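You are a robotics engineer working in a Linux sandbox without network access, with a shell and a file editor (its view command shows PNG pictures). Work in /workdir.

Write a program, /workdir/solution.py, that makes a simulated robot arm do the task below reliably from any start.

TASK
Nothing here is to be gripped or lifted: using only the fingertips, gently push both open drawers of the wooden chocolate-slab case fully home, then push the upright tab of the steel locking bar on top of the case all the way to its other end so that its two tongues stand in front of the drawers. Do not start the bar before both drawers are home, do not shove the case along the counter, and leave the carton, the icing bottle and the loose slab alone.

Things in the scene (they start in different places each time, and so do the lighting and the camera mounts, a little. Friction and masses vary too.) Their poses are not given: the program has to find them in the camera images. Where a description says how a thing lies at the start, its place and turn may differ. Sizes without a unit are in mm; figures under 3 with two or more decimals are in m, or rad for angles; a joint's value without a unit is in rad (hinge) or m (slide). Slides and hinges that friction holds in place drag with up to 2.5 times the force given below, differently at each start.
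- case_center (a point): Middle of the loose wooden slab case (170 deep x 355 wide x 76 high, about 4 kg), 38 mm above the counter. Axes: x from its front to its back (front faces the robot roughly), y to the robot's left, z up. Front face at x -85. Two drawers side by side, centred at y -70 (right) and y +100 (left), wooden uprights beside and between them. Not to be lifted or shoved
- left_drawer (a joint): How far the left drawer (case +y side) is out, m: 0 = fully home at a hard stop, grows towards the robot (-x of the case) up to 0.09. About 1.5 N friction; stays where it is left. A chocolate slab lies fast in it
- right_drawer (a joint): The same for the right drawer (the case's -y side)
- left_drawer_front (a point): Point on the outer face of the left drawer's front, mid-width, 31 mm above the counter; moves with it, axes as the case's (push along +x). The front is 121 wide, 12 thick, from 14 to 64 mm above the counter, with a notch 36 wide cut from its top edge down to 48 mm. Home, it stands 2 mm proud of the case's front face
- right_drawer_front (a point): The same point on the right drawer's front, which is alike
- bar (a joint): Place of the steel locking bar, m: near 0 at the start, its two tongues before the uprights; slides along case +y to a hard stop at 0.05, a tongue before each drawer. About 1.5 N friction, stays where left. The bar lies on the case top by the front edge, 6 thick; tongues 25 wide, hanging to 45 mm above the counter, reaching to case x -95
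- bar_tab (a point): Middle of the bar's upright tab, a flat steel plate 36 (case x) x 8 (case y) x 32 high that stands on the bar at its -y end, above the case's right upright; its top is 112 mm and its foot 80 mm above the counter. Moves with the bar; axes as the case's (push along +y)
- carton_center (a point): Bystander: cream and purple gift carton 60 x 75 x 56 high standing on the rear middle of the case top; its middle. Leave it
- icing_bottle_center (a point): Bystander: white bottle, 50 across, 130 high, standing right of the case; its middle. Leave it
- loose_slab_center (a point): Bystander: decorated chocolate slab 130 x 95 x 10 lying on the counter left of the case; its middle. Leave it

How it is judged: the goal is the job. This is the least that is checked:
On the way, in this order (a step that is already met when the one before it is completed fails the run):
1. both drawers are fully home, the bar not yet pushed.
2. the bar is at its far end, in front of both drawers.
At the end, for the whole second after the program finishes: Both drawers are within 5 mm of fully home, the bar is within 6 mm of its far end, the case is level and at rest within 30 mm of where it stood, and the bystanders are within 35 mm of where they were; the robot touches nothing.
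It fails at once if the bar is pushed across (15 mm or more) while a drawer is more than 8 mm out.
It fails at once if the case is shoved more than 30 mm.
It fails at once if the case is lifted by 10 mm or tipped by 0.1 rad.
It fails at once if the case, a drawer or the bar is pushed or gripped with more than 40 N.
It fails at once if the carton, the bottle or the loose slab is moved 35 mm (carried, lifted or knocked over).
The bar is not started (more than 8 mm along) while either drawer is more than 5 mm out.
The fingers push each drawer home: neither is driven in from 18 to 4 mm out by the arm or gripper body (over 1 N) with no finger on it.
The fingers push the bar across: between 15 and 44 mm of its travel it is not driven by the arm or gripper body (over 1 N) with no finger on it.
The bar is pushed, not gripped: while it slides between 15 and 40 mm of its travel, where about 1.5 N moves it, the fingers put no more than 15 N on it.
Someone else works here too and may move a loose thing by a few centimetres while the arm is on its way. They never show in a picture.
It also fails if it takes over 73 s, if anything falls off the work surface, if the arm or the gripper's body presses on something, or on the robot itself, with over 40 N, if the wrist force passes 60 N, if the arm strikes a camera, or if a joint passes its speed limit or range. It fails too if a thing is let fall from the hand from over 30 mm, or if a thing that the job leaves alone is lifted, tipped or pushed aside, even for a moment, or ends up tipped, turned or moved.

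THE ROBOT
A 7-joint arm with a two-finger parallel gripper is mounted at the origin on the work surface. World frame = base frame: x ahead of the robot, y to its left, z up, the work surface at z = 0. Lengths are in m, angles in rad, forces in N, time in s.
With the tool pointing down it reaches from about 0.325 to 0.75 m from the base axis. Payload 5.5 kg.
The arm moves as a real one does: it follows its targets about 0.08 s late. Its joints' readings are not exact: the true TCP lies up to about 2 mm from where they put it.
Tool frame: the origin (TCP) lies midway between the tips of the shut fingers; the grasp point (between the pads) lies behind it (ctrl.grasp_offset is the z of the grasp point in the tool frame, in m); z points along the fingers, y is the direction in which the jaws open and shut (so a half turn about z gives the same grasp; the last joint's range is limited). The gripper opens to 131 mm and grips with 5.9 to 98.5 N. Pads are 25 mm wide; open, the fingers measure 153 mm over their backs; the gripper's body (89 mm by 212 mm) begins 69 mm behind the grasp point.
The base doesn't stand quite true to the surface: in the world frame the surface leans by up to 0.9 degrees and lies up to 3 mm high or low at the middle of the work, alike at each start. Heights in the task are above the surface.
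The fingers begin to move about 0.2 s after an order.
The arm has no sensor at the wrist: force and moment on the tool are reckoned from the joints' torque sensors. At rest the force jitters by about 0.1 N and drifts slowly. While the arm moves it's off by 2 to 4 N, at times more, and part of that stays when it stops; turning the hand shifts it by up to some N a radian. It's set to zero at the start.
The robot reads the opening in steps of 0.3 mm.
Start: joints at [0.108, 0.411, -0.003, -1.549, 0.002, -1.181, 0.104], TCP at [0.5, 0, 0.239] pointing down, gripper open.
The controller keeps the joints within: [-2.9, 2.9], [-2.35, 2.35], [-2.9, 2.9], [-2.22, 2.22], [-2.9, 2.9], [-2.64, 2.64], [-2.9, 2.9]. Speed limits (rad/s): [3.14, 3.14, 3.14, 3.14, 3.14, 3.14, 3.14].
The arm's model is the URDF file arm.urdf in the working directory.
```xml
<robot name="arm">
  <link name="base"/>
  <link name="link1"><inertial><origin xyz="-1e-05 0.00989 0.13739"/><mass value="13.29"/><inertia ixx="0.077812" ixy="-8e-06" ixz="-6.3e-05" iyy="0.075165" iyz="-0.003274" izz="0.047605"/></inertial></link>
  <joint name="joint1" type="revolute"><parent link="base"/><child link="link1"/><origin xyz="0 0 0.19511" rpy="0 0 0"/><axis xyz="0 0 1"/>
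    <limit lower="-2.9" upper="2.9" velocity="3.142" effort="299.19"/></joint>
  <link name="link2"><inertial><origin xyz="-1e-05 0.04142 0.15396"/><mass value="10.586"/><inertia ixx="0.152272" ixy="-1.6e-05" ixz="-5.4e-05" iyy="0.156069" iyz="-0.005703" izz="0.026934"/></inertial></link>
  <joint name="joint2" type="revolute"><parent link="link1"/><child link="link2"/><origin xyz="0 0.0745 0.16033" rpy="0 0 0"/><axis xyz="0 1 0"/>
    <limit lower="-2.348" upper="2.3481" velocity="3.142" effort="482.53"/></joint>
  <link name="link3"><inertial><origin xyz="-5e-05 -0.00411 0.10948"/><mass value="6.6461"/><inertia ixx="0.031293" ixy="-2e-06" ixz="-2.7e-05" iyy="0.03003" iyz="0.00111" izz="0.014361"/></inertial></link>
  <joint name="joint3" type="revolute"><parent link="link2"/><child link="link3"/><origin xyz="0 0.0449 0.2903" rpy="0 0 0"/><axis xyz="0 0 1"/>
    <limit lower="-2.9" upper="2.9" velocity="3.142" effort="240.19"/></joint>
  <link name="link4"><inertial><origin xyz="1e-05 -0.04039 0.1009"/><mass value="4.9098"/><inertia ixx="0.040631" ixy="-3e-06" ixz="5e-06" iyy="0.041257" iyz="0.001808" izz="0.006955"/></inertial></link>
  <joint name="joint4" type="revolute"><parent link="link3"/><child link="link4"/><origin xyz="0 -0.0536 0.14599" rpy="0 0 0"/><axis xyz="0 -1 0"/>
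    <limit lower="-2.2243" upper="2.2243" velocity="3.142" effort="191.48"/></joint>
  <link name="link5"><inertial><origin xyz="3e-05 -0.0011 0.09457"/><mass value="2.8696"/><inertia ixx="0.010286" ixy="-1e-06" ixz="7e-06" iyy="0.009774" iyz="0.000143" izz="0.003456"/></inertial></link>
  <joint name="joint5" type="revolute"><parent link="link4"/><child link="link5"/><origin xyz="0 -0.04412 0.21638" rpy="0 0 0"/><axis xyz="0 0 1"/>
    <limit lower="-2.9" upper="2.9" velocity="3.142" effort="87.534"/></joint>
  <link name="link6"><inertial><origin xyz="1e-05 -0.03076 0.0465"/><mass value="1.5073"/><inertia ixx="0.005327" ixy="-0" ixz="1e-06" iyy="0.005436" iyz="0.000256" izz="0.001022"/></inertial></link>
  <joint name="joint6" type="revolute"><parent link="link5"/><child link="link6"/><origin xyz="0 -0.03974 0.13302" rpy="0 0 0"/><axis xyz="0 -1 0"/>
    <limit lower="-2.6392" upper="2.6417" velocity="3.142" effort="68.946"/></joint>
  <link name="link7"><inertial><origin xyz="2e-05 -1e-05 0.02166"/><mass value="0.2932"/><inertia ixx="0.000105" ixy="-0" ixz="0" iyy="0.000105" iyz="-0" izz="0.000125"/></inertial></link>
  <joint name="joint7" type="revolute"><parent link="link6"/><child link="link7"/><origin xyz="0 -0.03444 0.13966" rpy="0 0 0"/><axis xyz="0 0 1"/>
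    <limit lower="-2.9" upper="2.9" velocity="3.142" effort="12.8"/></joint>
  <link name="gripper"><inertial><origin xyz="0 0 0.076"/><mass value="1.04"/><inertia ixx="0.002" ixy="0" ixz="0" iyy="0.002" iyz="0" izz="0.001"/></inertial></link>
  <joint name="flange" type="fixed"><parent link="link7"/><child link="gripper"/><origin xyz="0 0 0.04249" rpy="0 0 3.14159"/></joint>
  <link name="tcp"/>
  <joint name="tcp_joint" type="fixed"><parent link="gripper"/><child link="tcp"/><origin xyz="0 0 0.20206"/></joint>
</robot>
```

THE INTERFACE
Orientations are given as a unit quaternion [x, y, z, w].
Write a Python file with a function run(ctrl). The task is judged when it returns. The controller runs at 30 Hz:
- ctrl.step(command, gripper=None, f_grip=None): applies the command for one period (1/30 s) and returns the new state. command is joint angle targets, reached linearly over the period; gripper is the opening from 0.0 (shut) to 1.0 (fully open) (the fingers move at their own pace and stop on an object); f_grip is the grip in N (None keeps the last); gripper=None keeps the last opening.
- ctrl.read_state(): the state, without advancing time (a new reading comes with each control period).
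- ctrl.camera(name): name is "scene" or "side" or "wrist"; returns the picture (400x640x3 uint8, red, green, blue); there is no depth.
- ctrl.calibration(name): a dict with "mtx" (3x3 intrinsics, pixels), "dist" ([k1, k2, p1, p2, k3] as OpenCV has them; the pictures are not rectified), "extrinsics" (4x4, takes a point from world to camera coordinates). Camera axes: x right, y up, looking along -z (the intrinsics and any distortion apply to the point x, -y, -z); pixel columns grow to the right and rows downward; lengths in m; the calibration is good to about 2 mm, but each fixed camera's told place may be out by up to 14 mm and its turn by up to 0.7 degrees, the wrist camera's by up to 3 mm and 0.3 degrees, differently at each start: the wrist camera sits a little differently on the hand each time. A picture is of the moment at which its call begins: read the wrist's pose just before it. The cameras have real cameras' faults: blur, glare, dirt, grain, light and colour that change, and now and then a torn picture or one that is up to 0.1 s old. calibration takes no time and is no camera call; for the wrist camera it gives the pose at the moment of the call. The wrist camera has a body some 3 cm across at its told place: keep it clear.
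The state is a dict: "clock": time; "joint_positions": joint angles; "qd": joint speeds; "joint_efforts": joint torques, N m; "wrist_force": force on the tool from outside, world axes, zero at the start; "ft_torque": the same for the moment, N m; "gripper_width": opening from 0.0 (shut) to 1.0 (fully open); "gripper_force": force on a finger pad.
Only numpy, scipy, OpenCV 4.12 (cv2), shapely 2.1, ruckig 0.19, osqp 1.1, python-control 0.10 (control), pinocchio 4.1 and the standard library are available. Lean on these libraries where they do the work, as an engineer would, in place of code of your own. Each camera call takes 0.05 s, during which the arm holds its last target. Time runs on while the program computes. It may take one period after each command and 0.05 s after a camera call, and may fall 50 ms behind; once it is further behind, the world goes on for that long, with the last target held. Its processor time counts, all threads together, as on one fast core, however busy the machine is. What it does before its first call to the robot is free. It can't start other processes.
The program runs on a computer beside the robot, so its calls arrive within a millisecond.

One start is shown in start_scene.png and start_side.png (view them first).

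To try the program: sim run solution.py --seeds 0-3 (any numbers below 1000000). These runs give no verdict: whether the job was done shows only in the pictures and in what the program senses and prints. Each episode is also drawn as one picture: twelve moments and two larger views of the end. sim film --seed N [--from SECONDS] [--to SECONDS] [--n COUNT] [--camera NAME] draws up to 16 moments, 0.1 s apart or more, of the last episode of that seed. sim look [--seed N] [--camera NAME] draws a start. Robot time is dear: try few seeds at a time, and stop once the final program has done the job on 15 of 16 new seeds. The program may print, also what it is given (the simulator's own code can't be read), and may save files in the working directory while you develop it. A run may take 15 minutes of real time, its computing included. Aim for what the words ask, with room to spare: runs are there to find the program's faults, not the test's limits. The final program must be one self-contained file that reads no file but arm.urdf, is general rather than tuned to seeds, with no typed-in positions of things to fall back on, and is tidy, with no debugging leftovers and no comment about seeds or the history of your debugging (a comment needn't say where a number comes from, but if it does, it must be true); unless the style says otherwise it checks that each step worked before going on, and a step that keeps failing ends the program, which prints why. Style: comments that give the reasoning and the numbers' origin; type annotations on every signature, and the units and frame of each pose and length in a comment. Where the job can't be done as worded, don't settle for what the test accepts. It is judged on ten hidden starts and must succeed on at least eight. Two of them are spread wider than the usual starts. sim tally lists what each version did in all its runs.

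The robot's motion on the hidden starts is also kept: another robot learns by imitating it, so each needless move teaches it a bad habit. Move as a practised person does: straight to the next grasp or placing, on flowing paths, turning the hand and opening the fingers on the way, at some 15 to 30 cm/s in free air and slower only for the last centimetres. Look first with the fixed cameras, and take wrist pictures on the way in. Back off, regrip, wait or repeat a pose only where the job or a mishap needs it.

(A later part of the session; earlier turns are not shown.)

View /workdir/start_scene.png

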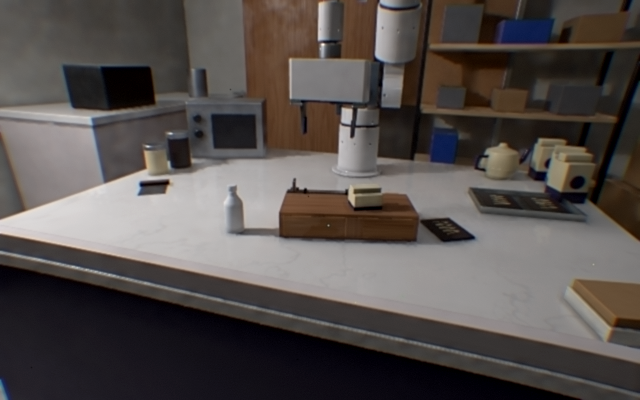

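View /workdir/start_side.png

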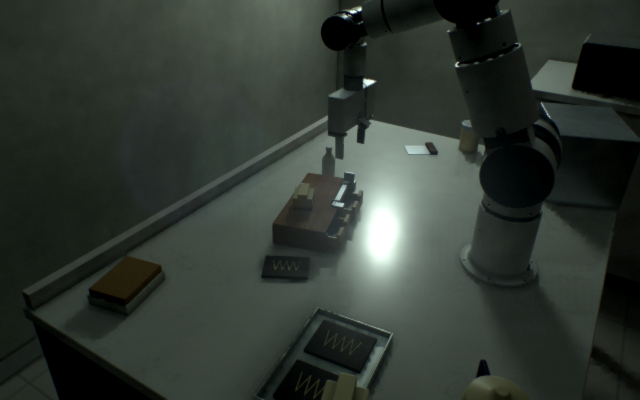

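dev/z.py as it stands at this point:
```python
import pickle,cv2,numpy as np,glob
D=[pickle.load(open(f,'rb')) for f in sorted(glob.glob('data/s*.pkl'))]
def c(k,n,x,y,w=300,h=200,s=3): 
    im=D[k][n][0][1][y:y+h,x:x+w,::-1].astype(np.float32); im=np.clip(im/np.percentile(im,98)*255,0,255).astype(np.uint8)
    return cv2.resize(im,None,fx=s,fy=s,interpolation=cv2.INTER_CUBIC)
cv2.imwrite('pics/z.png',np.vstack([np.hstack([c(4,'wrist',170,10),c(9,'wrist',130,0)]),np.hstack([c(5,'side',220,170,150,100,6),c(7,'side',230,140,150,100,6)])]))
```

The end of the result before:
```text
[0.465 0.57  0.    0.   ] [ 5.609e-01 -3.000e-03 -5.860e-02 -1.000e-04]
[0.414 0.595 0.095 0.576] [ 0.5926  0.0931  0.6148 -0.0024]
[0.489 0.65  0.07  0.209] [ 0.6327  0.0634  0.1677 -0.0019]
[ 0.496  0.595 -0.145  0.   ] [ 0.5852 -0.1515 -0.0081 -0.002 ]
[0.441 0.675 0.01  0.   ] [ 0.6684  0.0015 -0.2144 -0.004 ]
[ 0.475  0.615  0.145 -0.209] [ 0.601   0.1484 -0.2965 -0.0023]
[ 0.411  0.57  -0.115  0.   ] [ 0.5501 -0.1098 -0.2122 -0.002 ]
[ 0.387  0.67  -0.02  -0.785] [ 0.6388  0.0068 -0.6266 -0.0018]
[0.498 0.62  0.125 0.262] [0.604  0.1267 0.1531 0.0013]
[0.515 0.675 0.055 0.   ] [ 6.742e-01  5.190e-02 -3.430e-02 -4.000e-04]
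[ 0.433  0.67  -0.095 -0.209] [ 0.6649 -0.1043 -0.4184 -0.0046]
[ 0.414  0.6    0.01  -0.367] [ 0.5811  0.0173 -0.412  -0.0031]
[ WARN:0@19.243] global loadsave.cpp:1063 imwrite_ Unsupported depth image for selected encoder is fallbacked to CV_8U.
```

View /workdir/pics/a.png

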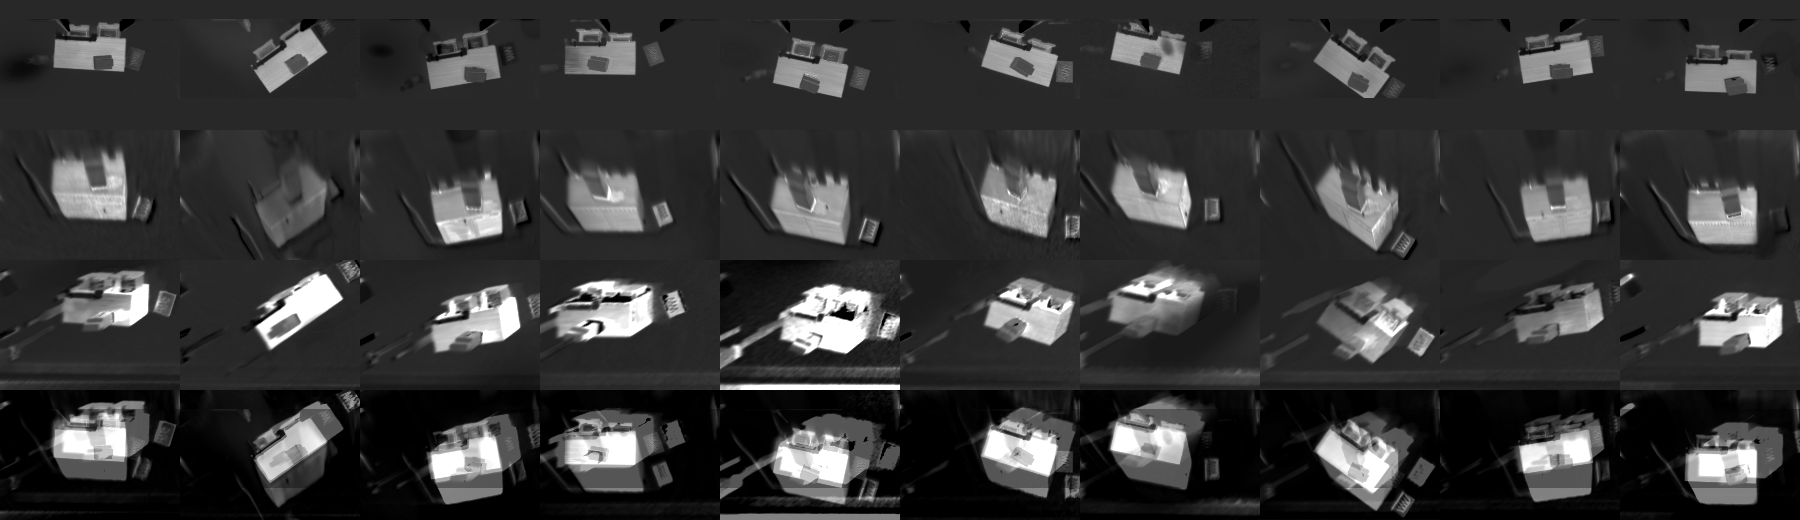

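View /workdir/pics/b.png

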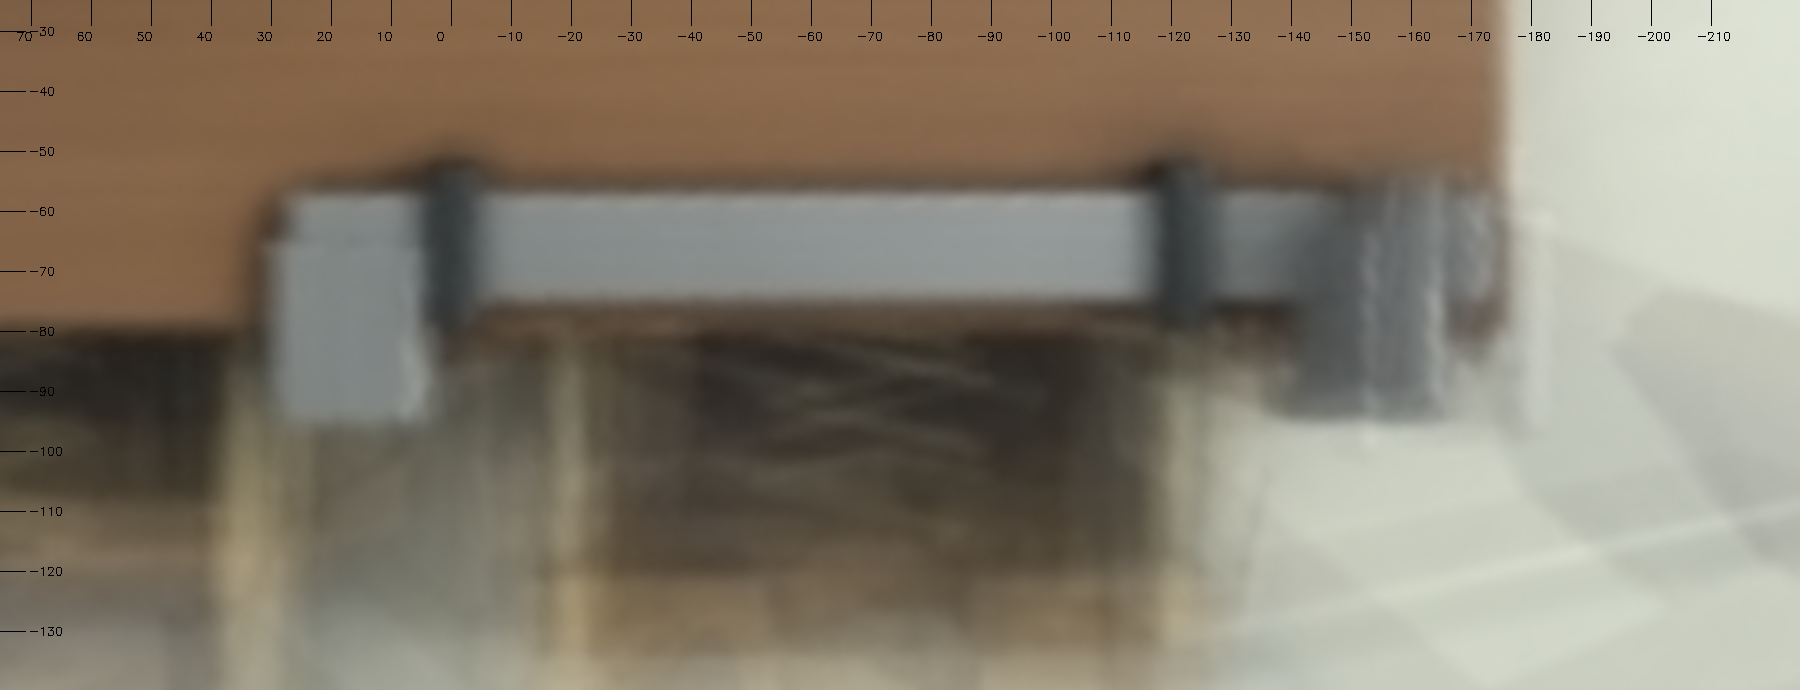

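```bash
cd /workdir; cat > dev/survey.py <<'E'
import pickle, numpy as np, pinocchio as pin
M=pin.buildModelFromUrdf('arm.urdf');Dd=M.createData();F=M.getFrameId('tcp')
def fk(q): pin.framesForwardKinematics(M,Dd,q);return Dd.oMf[F].copy()
def ik(q,p,R):
    for _ in range(4):
        T=fk(q);e=np.r_[p-T.translation,pin.log3(R@T.rotation.T)]
        J=pin.computeFrameJacobian(M,Dd,q,F,pin.LOCAL_WORLD_ALIGNED);q=q+J.T@np.linalg.solve(J@J.T+1e-5*np.eye(6),e)
    return q
def run(ctrl):
    c=np.load('data/poses.npy')[9]
    s=ctrl.read_state();q=s['joint_positions'];T=fk(q);R0=T.rotation;cur=np.r_[T.translation,0];out=[];log=[]
    print(R0.round(2))
    Rz=lambda a:pin.exp3(np.array([0,0,a]))
    for w in [(-.15,-.155,.15,0),(-.15,-.08,.135,0),(-.15,-.2,.135,0),(-.21,-.15,.10,0),(-.22,.0,.05,0),(-.22,.0,.2,-1.0)]:
        g=np.r_[Rz(c[2])@np.array(w[:3])+[c[0],c[1],0],c[2]+w[3]]
        for t in np.r_[np.linspace(0,1,35),np.ones(10)]:
            x=cur+(g-cur)*(10*t**3-15*t**4+6*t**5);q=ik(q,x[:3],Rz(x[3])@R0);s=ctrl.step(q,0.0);log.append((x,fk(s['joint_positions']).translation,s))
        cur=g;print(w,((fk(s['joint_positions']).translation-g[:3])*1e3).round(2),s['wrist_force'].round(1),s['gripper_width'],s['gripper_force'])
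        out.append({n:(ctrl.calibration(n),ctrl.camera(n)) for n in ('wrist','side','scene')}|{'state':s})
    pickle.dump((out,log),open('data/v.pkl','wb'))
E
sim run dev/survey.py --seeds 9
cat > dev/reach.py <<'E'
import sys;sys.path.insert(0,'dev')
from survey import *
q0=np.array([0.108, 0.411, -0.003, -1.549, 0.002, -1.181, 0.104]);R=fk(q0).rotation
for z in (.044,.1):
  for rs in (np.arange(.5,.27,-.01),np.arange(.5,.80,.01)):
    q=q0
    for r in rs:
        q=ik(ik(q,np.array([r,0,z]),R),np.array([r,0,z]),R)
        if r<.36 or r>.73: print(z,round(r,2),q.round(2))
E
python3 dev/reach.py
python3 - <<'E'
import pickle,cv2,numpy as np
o,l=pickle.load(open('/workdir/data/v.pkl','rb'))
ims=[x['wrist'][1][:,:,::-1] for x in o]
cr=[cv2.resize(o[k][n][1][y:y+100,x:x+160,::-1],None,fx=4,fy=4,interpolation=cv2.INTER_CUBIC) for k,n,x,y in((4,'side',280,140),(5,'side',280,90),(5,'scene',250,70))]
cv2.imwrite('/workdir/pics/a.png',np.vstack([np.hstack(ims[:3]),np.hstack(ims[3:]),np.hstack(cr)]))
E
```

View /workdir/pics/a.png

```text
seed 9: ran (11.27 s, 0.07 s of it while the program computed)
  peaks (forces smoothed over 0.04 s; joint_speed as a share of its limit): {'wrist_N': 1.72, 'joint_speed': 0.47}
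  printed:
    [[ 1.  0. -0.]
     [ 0. -1.  0.]
     [-0. -0. -1.]]
    (-0.15, -0.155, 0.15, 0) [-1.12  0.02 -0.59] [-0.1 -0.8 -1.2] 0.004317315026697178 0.0
    (-0.15, -0.08, 0.135, 0) [-0.08 -0.15  0.01] [-0.7  0.2 -1.2] 0.004317315026697178 0.0
    (-0.15, -0.2, 0.135, 0) [-0.31 -0.25 -0.1 ] [-1.4 -0.1 -0. ] 0.004317315026697178 0.0
    (-0.21, -0.15, 0.1, 0) [ 0.23 -0.08  0.02] [-0.2 -0.2 -1.9] 0.004317315026697178 0.0
    (-0.22, 0.0, 0.05, 0) [-0.58  0.25  0.05] [ 0.  -1.1 -1.4] 0.004317315026697178 0.0
    (-0.22, 0.0, 0.2, -1.0) [-0.28 -0.54 -0.71] [-1.9 -2.  -1.8] 0.004317315026697178 0.0
seed 9 drawn, picture: /workdir/pics/film_13_9.png
1 run
0.044 0.36 [ 0.21  0.51 -0.09 -2.16  0.1  -0.47  0.05]
0.044 0.35 [ 0.22  0.5  -0.09 -2.19  0.1  -0.46  0.05]
0.044 0.34 [ 0.23  0.49 -0.1  -2.21  0.11 -0.44  0.04]
0.044 0.33 [ 0.24  0.48 -0.1  -2.24  0.12 -0.42  0.04]
0.044 0.32 [ 0.25  0.47 -0.11 -2.27  0.12 -0.41  0.04]
0.044 0.31 [ 0.26  0.46 -0.11 -2.29  0.13 -0.39  0.04]
0.044 0.3 [ 0.27  0.45 -0.11 -2.32  0.14 -0.38  0.04]
0.044 0.29 [ 0.28  0.44 -0.12 -2.34  0.14 -0.36  0.03]
0.044 0.28 [ 0.28  0.43 -0.12 -2.37  0.15 -0.35  0.03]
0.044 0.73 [-0.02  1.06  0.24 -0.87 -0.23 -1.22  0.17]
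0.044 0.74 [-0.03  1.09  0.27 -0.81 -0.25 -1.26  0.17]
0.044 0.75 [-0.03  1.12  0.29 -0.75 -0.27 -1.3   0.17]
0.044 0.76 [-0.03  1.15  0.32 -0.67 -0.3  -1.35  0.17]
0.044 0.77 [-0.03  1.19  0.36 -0.59 -0.33 -1.4   0.17]
0.044 0.78 [-0.03  1.23  0.41 -0.48 -0.38 -1.47  0.16]
0.044 0.79 [-0.02  1.3   0.52 -0.31 -0.5  -1.57  0.13]
0.044 0.8 [-0.1   1.29  0.9  -0.34 -0.85 -1.64  0.17]
0.1 0.36 [ 0.24  0.39 -0.12 -2.11  0.07 -0.64  0.07]
0.1 0.35 [ 0.25  0.37 -0.12 -2.14  0.08 -0.63  0.07]
0.1 0.34 [ 0.26  0.36 -0.13 -2.16  0.08 -0.62  0.07]
0.1 0.33 [ 0.27  0.35 -0.14 -2.19  0.08 -0.61  0.08]
0.1 0.32 [ 0.28  0.33 -0.14 -2.21  0.08 -0.6   0.08]
0.1 0.31 [ 0.3   0.32 -0.15 -2.24  0.09 -0.59  0.08]
0.1 0.3 [ 0.31  0.3  -0.16 -2.26  0.09 -0.58  0.09]
0.1 0.29 [ 0.32  0.29 -0.16 -2.29  0.09 -0.57  0.09]
0.1 0.28 [ 0.34  0.27 -0.17 -2.31  0.09 -0.56  0.1 ]
0.1 0.73 [-0.02  1.01  0.26 -0.82 -0.22 -1.33  0.17]
0.1 0.74 [-0.03  1.04  0.28 -0.76 -0.25 -1.37  0.17]
0.1 0.75 [-0.03  1.07  0.31 -0.69 -0.27 -1.41  0.17]
0.1 0.76 [-0.03  1.1   0.34 -0.61 -0.31 -1.46  0.16]
0.1 0.77 [-0.03  1.15  0.39 -0.51 -0.35 -1.52  0.16]
0.1 0.78 [-0.02  1.2   0.47 -0.36 -0.44 -1.61  0.14]
0.1 0.79 [-0.08  1.21  0.79 -0.34 -0.73 -1.68  0.16]
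0.1 0.8 [-0.17  1.22  1.18 -0.39 -1.08 -1.75  0.19]
```

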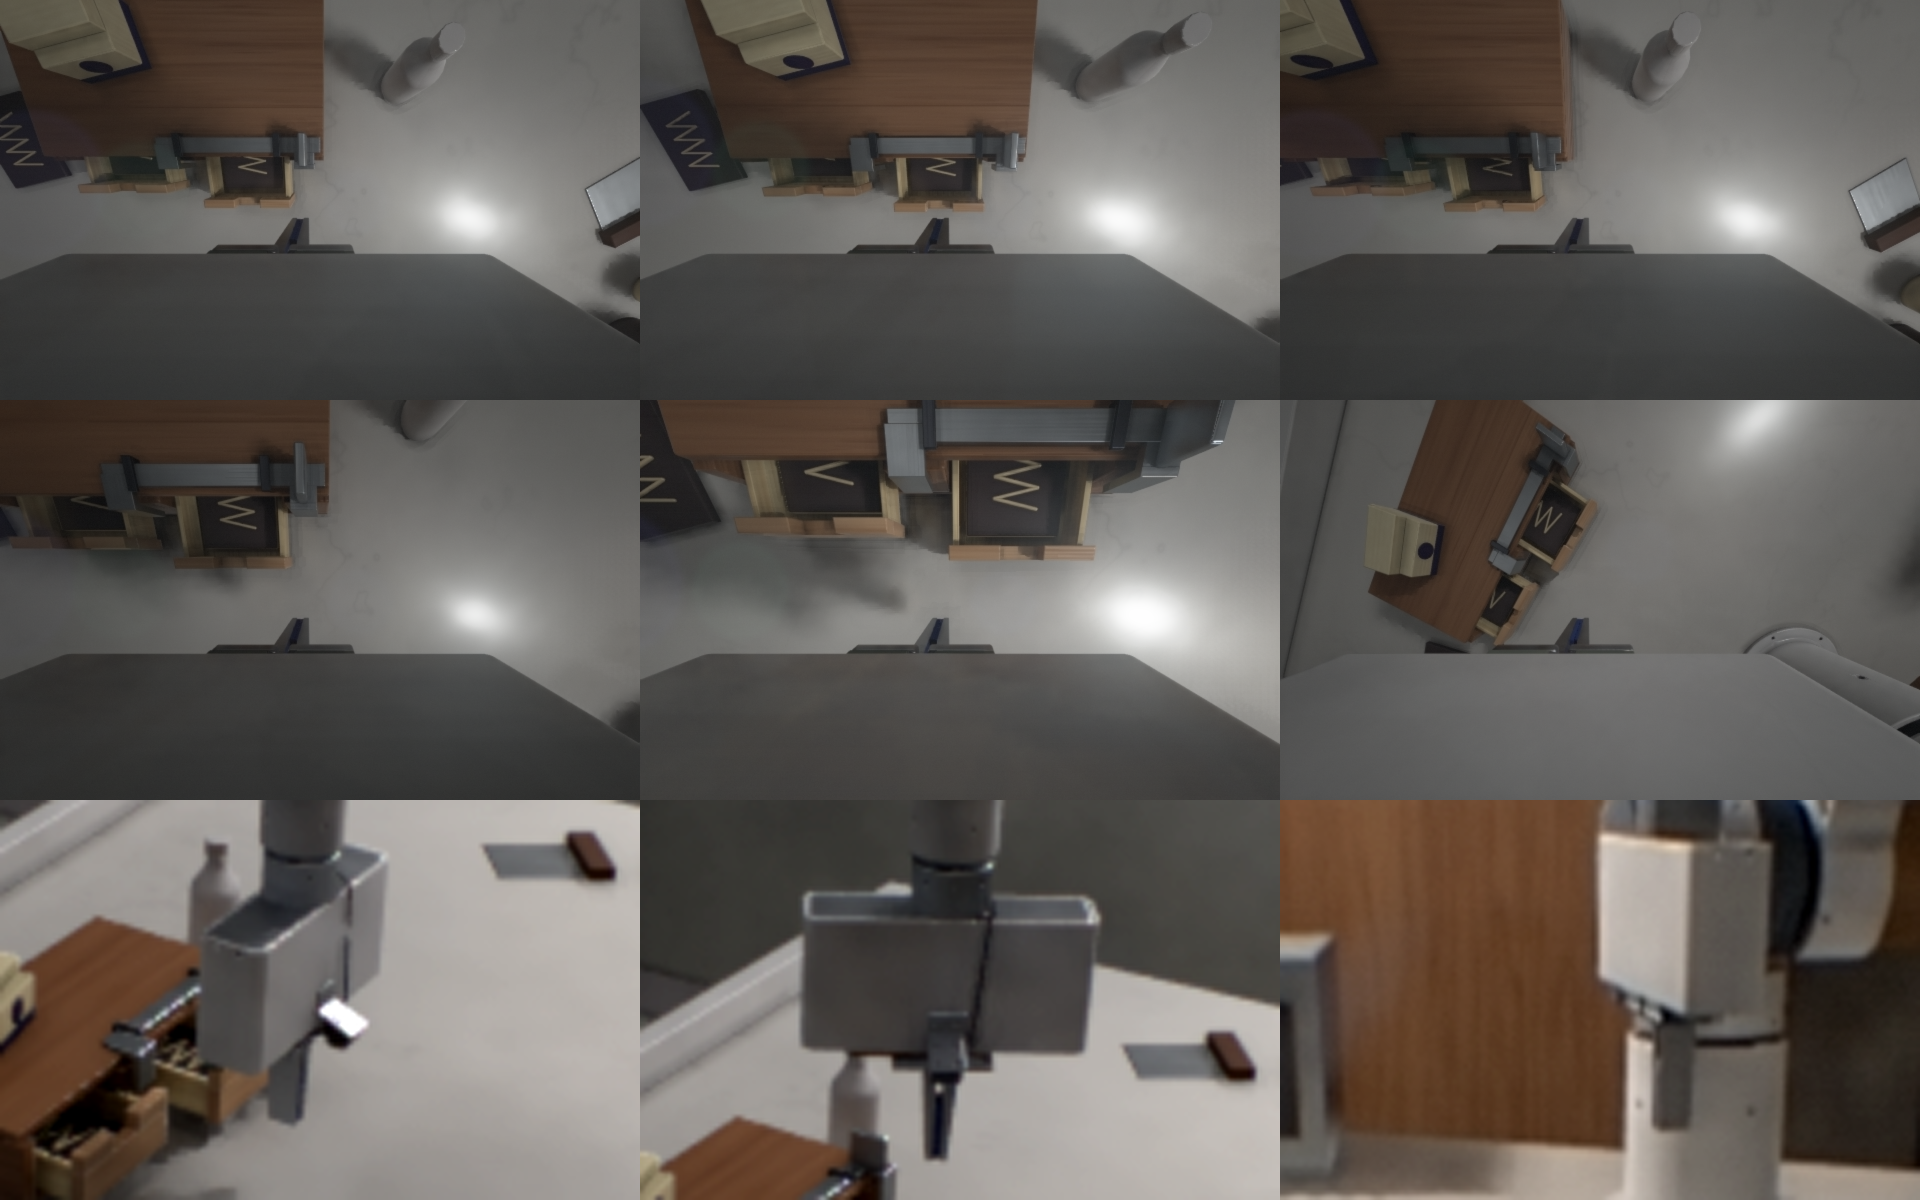

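```bash
cd /workdir; cat > solution.py <<'E'
"""Push both drawers of the slab case home, then slide its locking bar across.

The case is found by the redness of its wood and followed with the wrist camera.
All pushes are made with the shut fingertips pointing down. Each ends in a slow creep
until the hard stop is felt, and is then checked in a wrist picture.

Units are m, rad, N and s. Frames:
  world  the robot's base frame.
  case   origin on the counter under the middle of the case; x from its front to its back,
         y to the left, z up, so that z is the height above the counter.
A "pose" is [x, y, z, yaw] in the world frame: of the case frame, or of the downward TCP.
"""
from __future__ import annotations

from dataclasses import dataclass
from typing import Any, Iterator

import cv2
import numpy as np
import pinocchio as pin
from ruckig import InputParameter, Ruckig, Trajectory
from scipy.ndimage import convolve1d, median_filter

Array = np.ndarray
cv2.setNumThreads(1)  # the processor time of all threads counts against the control period

# ---- The case (m, case frame), from the task's description ----
HALF_DEPTH, HALF_WIDTH, CASE_TOP = 0.085, 0.1775, 0.076
DRAWER_Y = {"left": 0.100, "right": -0.070}
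DRAWER_HOME_X = -0.087  # outer face of a drawer's front when it is home
DRAWER_TRAVEL = 0.090
FRONT_BOTTOM, FRONT_TOP = 0.014, 0.064
BAR_TOP, BAR_TRAVEL = 0.082, 0.050
# ---- The bar at travel 0 (m, case frame), measured in rectified wrist pictures ----
BAR_BACK_X, BAR_FRONT_X = -0.056, -0.076
BAR_END_Y = 0.0275  # its left end, flush with the middle tongue
TAB_X, TAB_FACE_Y = -0.068, -0.159  # middle of the tab's right face

# ---- The shut fingers (m, from the TCP) ----
FINGER_HALF_WIDTH = 0.0125  # pads are 25 mm wide; this edge pushes the drawers
FINGER_THICKNESS = 0.009  # near the tip; a finger's back pushes the tab

# ---- Where the TCP goes (m, case frame) ----
# The gripper's body begins 80 mm above the tips and overhangs the case as a drawer closes.
# Tips at 44 mm cover 20 mm of the front and keep the body 12 mm above the tab (112 mm).
DRAWER_PUSH_Z = 0.044
# At that height the notch (18 mm to each side) must be missed. Pushing on the side towards
# the middle of the case also keeps the body's end (106 mm) beside the tab, not over it.
DRAWER_PUSH_Y = {"left": DRAWER_Y["left"] - 0.038, "right": DRAWER_Y["right"] + 0.038}
TAB_PUSH_Z = 0.097  # half way between the bar's top (82 mm) and the tab's (112 mm)
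HOVER_Z = 0.110  # well above the drawers, and a good height to see the case from
CLEAR_Z = 0.160  # above the tallest things near the case (carton 132 mm, bottle 130 mm)
STANDOFF = 0.022  # gap to a drawer front before the push; far more than the vision's error
TAB_STANDOFF = 0.014  # the same for the tab; smaller, as the bottle stands on that side
CREEP_BEFORE, CREEP_BEYOND = 0.006, 0.009  # the stop is felt for within this of where it's seen

# ---- Speeds (m/s) and forces (N) ----
FREE_SPEED, PUSH_SPEED, CREEP_SPEED = 0.25, 0.07, 0.012
ACCELERATION, JERK = 0.8, 6.0  # m/s^2, m/s^3
PERIOD = 1 / 30  # s
STOP_RISE = 5.0  # rise over the sliding force that marks a hard stop
BUMP_FORCE = 12.0  # more than slide friction (3.75 N at most) plus the estimate's error (4 N)

# ---- Checks (m) ----
HOME_TOLERANCE = 0.003  # seen distance from a stop that counts as on it; the task allows 5 mm
MOVED = 0.008  # a jump of the case between two pictures that the cameras' errors don't explain
ATTEMPTS = 3


class JobError(Exception):
    """A step keeps failing, so the program ends."""


class Bump(Exception):
    """The hand met something where the way should have been free."""


def turn(yaw: float) -> Array:
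    """Rotation matrix about z."""
    c, s = np.cos(yaw), np.sin(yaw)
    return np.array([[c, -s, 0.0], [s, c, 0.0], [0.0, 0.0, 1.0]])


def to_world(case: Array, points: Array) -> Array:
    """Points (..., 3) from the frame of the case pose `case` to the world frame."""
    return points @ turn(case[3]).T + case[:3]


def to_case(case: Array, points: Array) -> Array:
    """Points (..., 3) from the world frame to the frame of the case pose `case`."""
    return (points - case[:3]) @ turn(case[3])


def grid(xs: Array, ys: Array, z: float) -> Array:
    """Level grid of points, shape (len(xs), len(ys), 3)."""
    x, y = np.meshgrid(xs, ys, indexing="ij")
    return np.stack([x, y, np.full_like(x, z)], axis=-1)


# ======================================== Vision ========================================

WOOD_REDNESS = 0.3  # wood is at least about this much redder than the counter and the steel
MIN_EDGE = 0.10  # the least step in redness that is taken for an edge of wood


class Picture:
    """One picture as redness, log(R) - mean(log G, log B), above that of the grey counter.

    Brightness and shadows cancel in the ratio, and a colour cast is a constant offset.
    """

    def __init__(self, image: Array, calibration: dict[str, Array]) -> None:
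        self.calibration = calibration
        self.eye = np.linalg.inv(calibration["extrinsics"])[:3, 3]  # m, world
        # The offset of 6 grey levels keeps the grain of dark pixels from looking coloured.
        logs = cv2.log(cv2.GaussianBlur(image.astype(np.float32), (3, 3), 0.7) + 6.0)
        self.redness = cv2.transform(logs, np.array([[1.0, -0.5, -0.5]], np.float32))

    def project(self, points: Array) -> Array:
        """Pixels (..., 2) of world points (..., 3)."""
        extrinsics, mtx = self.calibration["extrinsics"], self.calibration["mtx"]
        k1, k2, p1, p2, k3 = self.calibration["dist"]
        seen = points @ extrinsics[:3, :3].T + extrinsics[:3, 3]
        depth = np.maximum(-seen[..., 2], 1e-3)
        x, y = seen[..., 0] / depth, -seen[..., 1] / depth
        r2 = x * x + y * y
        radial = 1 + r2 * (k1 + r2 * (k2 + r2 * k3))
        u = x * radial + 2 * p1 * x * y + p2 * (r2 + 2 * x * x)
        v = y * radial + 2 * p2 * x * y + p1 * (r2 + 2 * y * y)
        pixels = np.stack([mtx[0, 0] * u + mtx[0, 2], mtx[1, 1] * v + mtx[1, 2]], axis=-1)
        return pixels.astype(np.float32)

    def sample(self, points: Array) -> Array:
        """Redness at world points (n, m, 3); NaN where they are out of sight."""
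        return cv2.remap(self.redness, self.project(points), None, cv2.INTER_LINEAR,
                         borderValue=np.nan)

    def hide_gripper(self, tool: pin.SE3, opening: float) -> None:
        """Blank the hand in a wrist picture; `tool` is the TCP in the world, `opening` 0 to 1."""
        self.redness[243:] = np.nan  # the gripper's body fills the picture below about this row
        for side in (-1, 1):
            inner = 0.0655 * opening  # m, tool frame: a pad's face; the box has a few mm to spare
            box = np.array([[x, side * y, z] for x in (-0.017, 0.017) for z in (-0.085, 0.003)
                            for y in (inner - 0.004, inner + 0.018)])
            outline = cv2.convexHull(self.project(box @ tool.rotation.T + tool.translation))
            cv2.fillConvexPoly(self.redness, outline.astype(np.int32), np.nan)

    def balance(self, area: Array) -> None:
        """Zero the redness on the counter, which fills over a quarter of `area` (world points)."""
        self.redness -= np.nanpercentile(self.sample(area), 25)

    def woodness(self, points: Array) -> Array:
        """+1 for wood to -1 for none, at world points (n, m, 3); NaN where out of sight."""
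        return np.clip(2 * self.sample(points) / WOOD_REDNESS - 1, -1, 1)


def match_top(wood: Array, cell: float, yaws: Array) -> tuple[Array, float]:
    """Best place of the case's top in a level woodness map with cells of `cell` m.

    Returns x and y (m, in the map's axes from its first cell), and the best of `yaws`.
    """
    half = int(0.22 / cell)  # the template holds the top and its margin at any turn
    span = np.arange(-half, half + 1) * cell
    x, y, _ = np.moveaxis(grid(span, span, 0.0), -1, 0)
    # Wood is expected in a band inside the outline, and none in a band outside it or on the
    # bar. Before the front (drawers) and in the middle (carton) anything may be seen.
    outside = np.maximum(np.abs(x) - HALF_DEPTH, np.abs(y) - HALF_WIDTH)
    template = -np.sign(outside) * (np.abs(outside) < 0.025) * (x > -HALF_DEPTH + 0.005)
    template[(np.abs(x - BAR_BACK_X) < 0.020) & (x > BAR_BACK_X) & (outside < 0)] = 1
    template[(x > BAR_FRONT_X) & (x < BAR_BACK_X) & (y < BAR_END_Y) & (outside < 0)] = -1
    wood = np.nan_to_num(wood).astype(np.float32)
    best = (-np.inf, np.zeros(2), 0.0)
    for yaw in yaws:
        rotation = cv2.getRotationMatrix2D((half, half), np.degrees(yaw), 1.0)
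        turned = cv2.warpAffine(template.astype(np.float32), rotation, template.shape)
        score = cv2.filter2D(wood, -1, turned, borderType=cv2.BORDER_CONSTANT)
        _, peak, _, (column, row) = cv2.minMaxLoc(score)
        if peak > best[0]:
            best = (peak, np.array([row, column]) * cell, float(yaw))
    return best[1], best[2]


def find_case(wrist: Picture, fixed: list[Picture]) -> Array:
    """Rough case pose, searched for over all of the counter that the arm reaches."""
    cell = 0.006
    area = grid(np.arange(0.25, 0.95, cell), np.arange(-0.5, 0.5, cell), CASE_TOP)  # world
    for picture in (wrist, *fixed):
        picture.balance(area)
    # At the top's height only the top itself is wood in both fixed views. They are oblique
    # and less well calibrated, so they yield to the wrist camera wherever that sees too.
    agreed = 0.5 * np.fmin(*[picture.woodness(area) for picture in fixed])
    from_above = wrist.woodness(area)
    wood = np.where(np.isnan(from_above), agreed, from_above)
    place, yaw = match_top(wood, cell, np.radians(np.arange(-80, 81, 4)))
    return np.array([*(area[0, 0, :2] + place), 0.0, yaw])


def refind_case(picture: Picture, case: Array) -> Array:
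    """Rough case pose, searched for within about 8 cm and 16 degrees of the pose `case`."""
    cell = 0.005
    area = grid(np.arange(-0.17, 0.17, cell), np.arange(-0.27, 0.27, cell), CASE_TOP)  # case
    place, yaw = match_top(picture.woodness(to_world(case, area)), cell,
                           np.radians(np.arange(-16, 17, 4)))
    return np.array([*to_world(case, np.array([*(area[0, 0, :2] + place), 0.0])), case[3] + yaw])


def wood_edges(eye: Array) -> tuple[Array, Array]:
    """Points on the edges where wood meets counter or steel, and normals pointing off the wood.

    `eye` is the camera's place; all in the case frame. A block's outline is its top edge
    if the camera is over the block's side of that edge, and its foot otherwise.
    """
    along_x, along_y = np.arange(-0.076, 0.080, 0.004), np.arange(-0.168, 0.170, 0.008)
    along_bar = np.arange(-0.110, -0.010, 0.004)  # between its two guide straps
    edges = [
        (grid(np.array([HALF_DEPTH]), along_y, CASE_TOP * (eye[0] < HALF_DEPTH)), (1, 0, 0)),
        (grid(along_x, np.array([HALF_WIDTH]), CASE_TOP * (eye[1] < HALF_WIDTH)), (0, 1, 0)),
        (grid(along_x, np.array([-HALF_WIDTH]), CASE_TOP * (eye[1] > -HALF_WIDTH)), (0, -1, 0)),
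        (grid(np.array([BAR_BACK_X]), along_bar, BAR_TOP if eye[0] < BAR_BACK_X else CASE_TOP),
         (-1, 0, 0)),
    ]
    points = np.vstack([edge.reshape(-1, 3) for edge, _ in edges])
    normals = np.vstack([np.tile(normal, (edge.size // 3, 1)) for edge, normal in edges])
    return points, normals.astype(float)


def falls(profiles: Array, width: int) -> Array:
    """Fall of redness along each row: mean of `width` samples before less `width` after."""
    kernel = np.r_[-np.ones(width), 0.0, np.ones(width)] / width
    return np.nan_to_num(convolve1d(profiles, kernel, axis=-1, mode="constant", cval=np.nan))


def fit_case(picture: Picture, case: Array) -> Array | None:
    """Case pose fitted to the edges in a wrist picture from the guess `case`; None if none fits."""
    case = case.copy()
    # Weak priors (m, m, m, rad) hold what the edges in view leave open. The counter lies
    # within a few mm of world z = 0.
    prior = 0.001 / np.array([0.05, 0.05, 0.002, 0.1])
    for reach in (0.016, 0.008, 0.005):  # m to each side of an edge, narrowing as the fit settles
        eye = to_case(case, picture.eye)
        points, normals = wood_edges(eye)
        offsets = np.linspace(-reach, reach, 41)
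        fall = falls(picture.sample(
            to_world(case, points[:, None] + offsets[:, None] * normals[:, None])), 6)
        found = fall.max(axis=1) > MIN_EDGE
        points, normals, shift = points[found], normals[found], offsets[fall[found].argmax(axis=1)]
        # How far each edge seems to move along its normal per unit of x, y, z and yaw.
        rays = (points - eye) / (eye[2] - points[:, 2:])
        jacobian = np.c_[normals[:, :2], (normals * rays).sum(axis=1),
                         np.cross(points, normals)[:, 2]]
        change = np.zeros(4)
        for scale in np.geomspace(reach, reach / 5, 5):  # reweighted, to drop false edges
            weight = 1 / (1 + ((shift - jacobian @ change) / scale) ** 2)
            change = np.linalg.lstsq(np.vstack([jacobian * weight[:, None], np.diag(prior)]),
                                     np.r_[shift * weight, 0, 0, -prior[2] * case[2], 0],
                                     rcond=None)[0]
        case = np.array([*to_world(case, change[:3]), case[3] + change[3]])
    fits = np.abs(shift - jacobian @ change) < 0.0015
    on_bar, on_sides = fits & (normals[:, 0] < 0), fits & (normals[:, 1] != 0)
    return case if on_bar.sum() >= 10 and on_sides.sum() >= 6 and fits.mean() > 0.6 else None


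def drawer_opening(picture: Picture, case: Array, side: str) -> float | None:
    """How far a drawer is out (m), from where its front meets the counter; None if unseen."""
    step = 0.0005
    openings = np.arange(-0.020, DRAWER_TRAVEL + 0.020, step)
    beside_notch = np.arange(0.024, 0.056, 0.004)
    points = grid(DRAWER_HOME_X - openings, DRAWER_Y[side] + np.r_[beside_notch, -beside_notch],
                  FRONT_TOP)
    points[points[..., 0] > to_case(case, picture.eye)[0], 2] = FRONT_BOTTOM  # as in wood_edges
    profiles = picture.sample(to_world(case, points)).T
    # Edges within the drawer have wood beyond them: the front's is the last along each line.
    fall = falls(profiles, 6)
    later = np.fmax.accumulate(profiles[:, ::-1], axis=1)[:, ::-1]
    beyond = np.c_[later[:, 10:], np.full((len(later), 10), np.nan)]
    fall[~(beyond < 0.5 * WOOD_REDNESS)] = 0
    votes = openings[fall.argmax(axis=1)][fall.max(axis=1) > MIN_EDGE]
    return consensus(votes)


def bar_travel(picture: Picture, case: Array) -> float | None:
    """How far the bar is along (m), from where its left end meets the wood; None if unseen."""
    travels = np.arange(BAR_TRAVEL + 0.015, -0.015, -0.0005)
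    points = grid(np.linspace(BAR_FRONT_X + 0.002, BAR_BACK_X - 0.002, 10), BAR_END_Y + travels,
                  BAR_TOP)
    points[points[..., 1] < to_case(case, picture.eye)[1], 2] = CASE_TOP  # as in wood_edges
    fall = falls(picture.sample(to_world(case, points)), 6)
    return consensus(travels[fall.argmax(axis=1)][fall.max(axis=1) > MIN_EDGE])


def consensus(votes: Array) -> float | None:
    """Mean of the largest group of votes (m) within 1.5 mm of one; None if it is under five."""
    if len(votes) == 0:
        return None
    near = np.abs(votes[:, None] - votes) < 0.0015
    group = near[near.sum(axis=1).argmax()]
    return float(votes[group].mean()) if group.sum() >= 5 else None
E
cat > dev/off.py <<'E'
import sys,pickle,glob,time;sys.path[:0]=['.','dev']
from solution import *
from survey import fk
def wp(c,im,st):
    p=Picture(im,c);p.hide_gripper(fk(st['joint_positions']),st['gripper_width']);return p
f=lambda v:None if v is None else np.round(np.array(v)*1e3,1)
np.set_printoptions(suppress=True)
def rest(p,c): return [f(drawer_opening(p,c,s)) for s in DRAWER_Y],f(bar_travel(p,c))
if __name__=='__main__':
  P=np.load('data/poses.npy')
  for k,fn in enumerate(sorted(glob.glob('data/s*.pkl'))):
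    d=pickle.load(open(fn,'rb'))
    t=time.time();w=wp(*d['wrist'][0],d['state']);c0=find_case(w,[Picture(d[n][0][1],d[n][0][0]) for n in('scene','side')]);t1=time.time()
    c1=refind_case(w,c0);t2=time.time();c=fit_case(w,c0);r=rest(w,c) if c is not None else None;t3=time.time()
    print(k,f(c0),f(c1),f(c),*r,np.round([t1-t,t2-t1,t3-t2],3))
    if k==9:c9=c
  o,l=pickle.load(open('data/v.pkl','rb'));R=[]
  for x in o:
    w=wp(*x['wrist'],x['state']);w.balance(to_world(c9,grid(np.arange(-.25,.15,.01),np.arange(-.35,.35,.01),.076)))
    c=fit_case(w,c9);print(f(refind_case(w,c9)),f(c),*rest(w,c if c is not None else c9))
    if len(R)<4 and c is not None:
      R.append(np.vstack([cv2.remap(x['wrist'][1][:,:,::-1],w.project(to_world(c,grid(np.arange(-.03,-.11,-.0002),np.arange(-.11,-.2,-.0002),z))),None,cv2.INTER_CUBIC)[:400,:450] for z in(.082,.112)]))
  m=cv2.convertScaleAbs(np.hstack(R),alpha=1.8)
  for j in range(len(R)):
    for y in range(0,450,50): cv2.line(m,(j*450+y,0),(j*450+y,800),(0,90,0));cv2.putText(m,str(-110-y//5),(j*450+y,12),0,.4,(255,255,255))
  for x in range(0,800,50): cv2.line(m,(0,x),(1800,x),(0,90,0));cv2.putText(m,str(-30-x%400//5),(0,x+25),0,.4,(255,255,255))
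  cv2.imwrite('pics/a.png',m)
E
python3 dev/off.py
```

View /workdir/pics/a.png

```text
0 [562.   -2.    0.  -69.8] [562.   -2.    0.  -69.8] [560.7  -3.2  -0.6 -60.8] [None, np.float64(54.4)] 0.9 [0.406 0.071 0.015]
1 [592.   94.    0.  628.3] [592.   94.    0.  628.3] [592.5  93.   -2.4 615.5] [np.float64(33.6), np.float64(47.5)] 1.8 [0.407 0.07  0.009]
Traceback (most recent call last):
  File "/workdir/dev/off.py", line 15, in <module>
    print(k,f(c0),f(c1),f(c),*r,np.round([t1-t,t2-t1,t3-t2],3))
    ~~~~~^^^^^^^^^^^^^^^^^^^^^^^^^^^^^^^^^^^^^^^^^^^^^^^^^^^^^^
TypeError: Value after * must be an iterable, not NoneType
```

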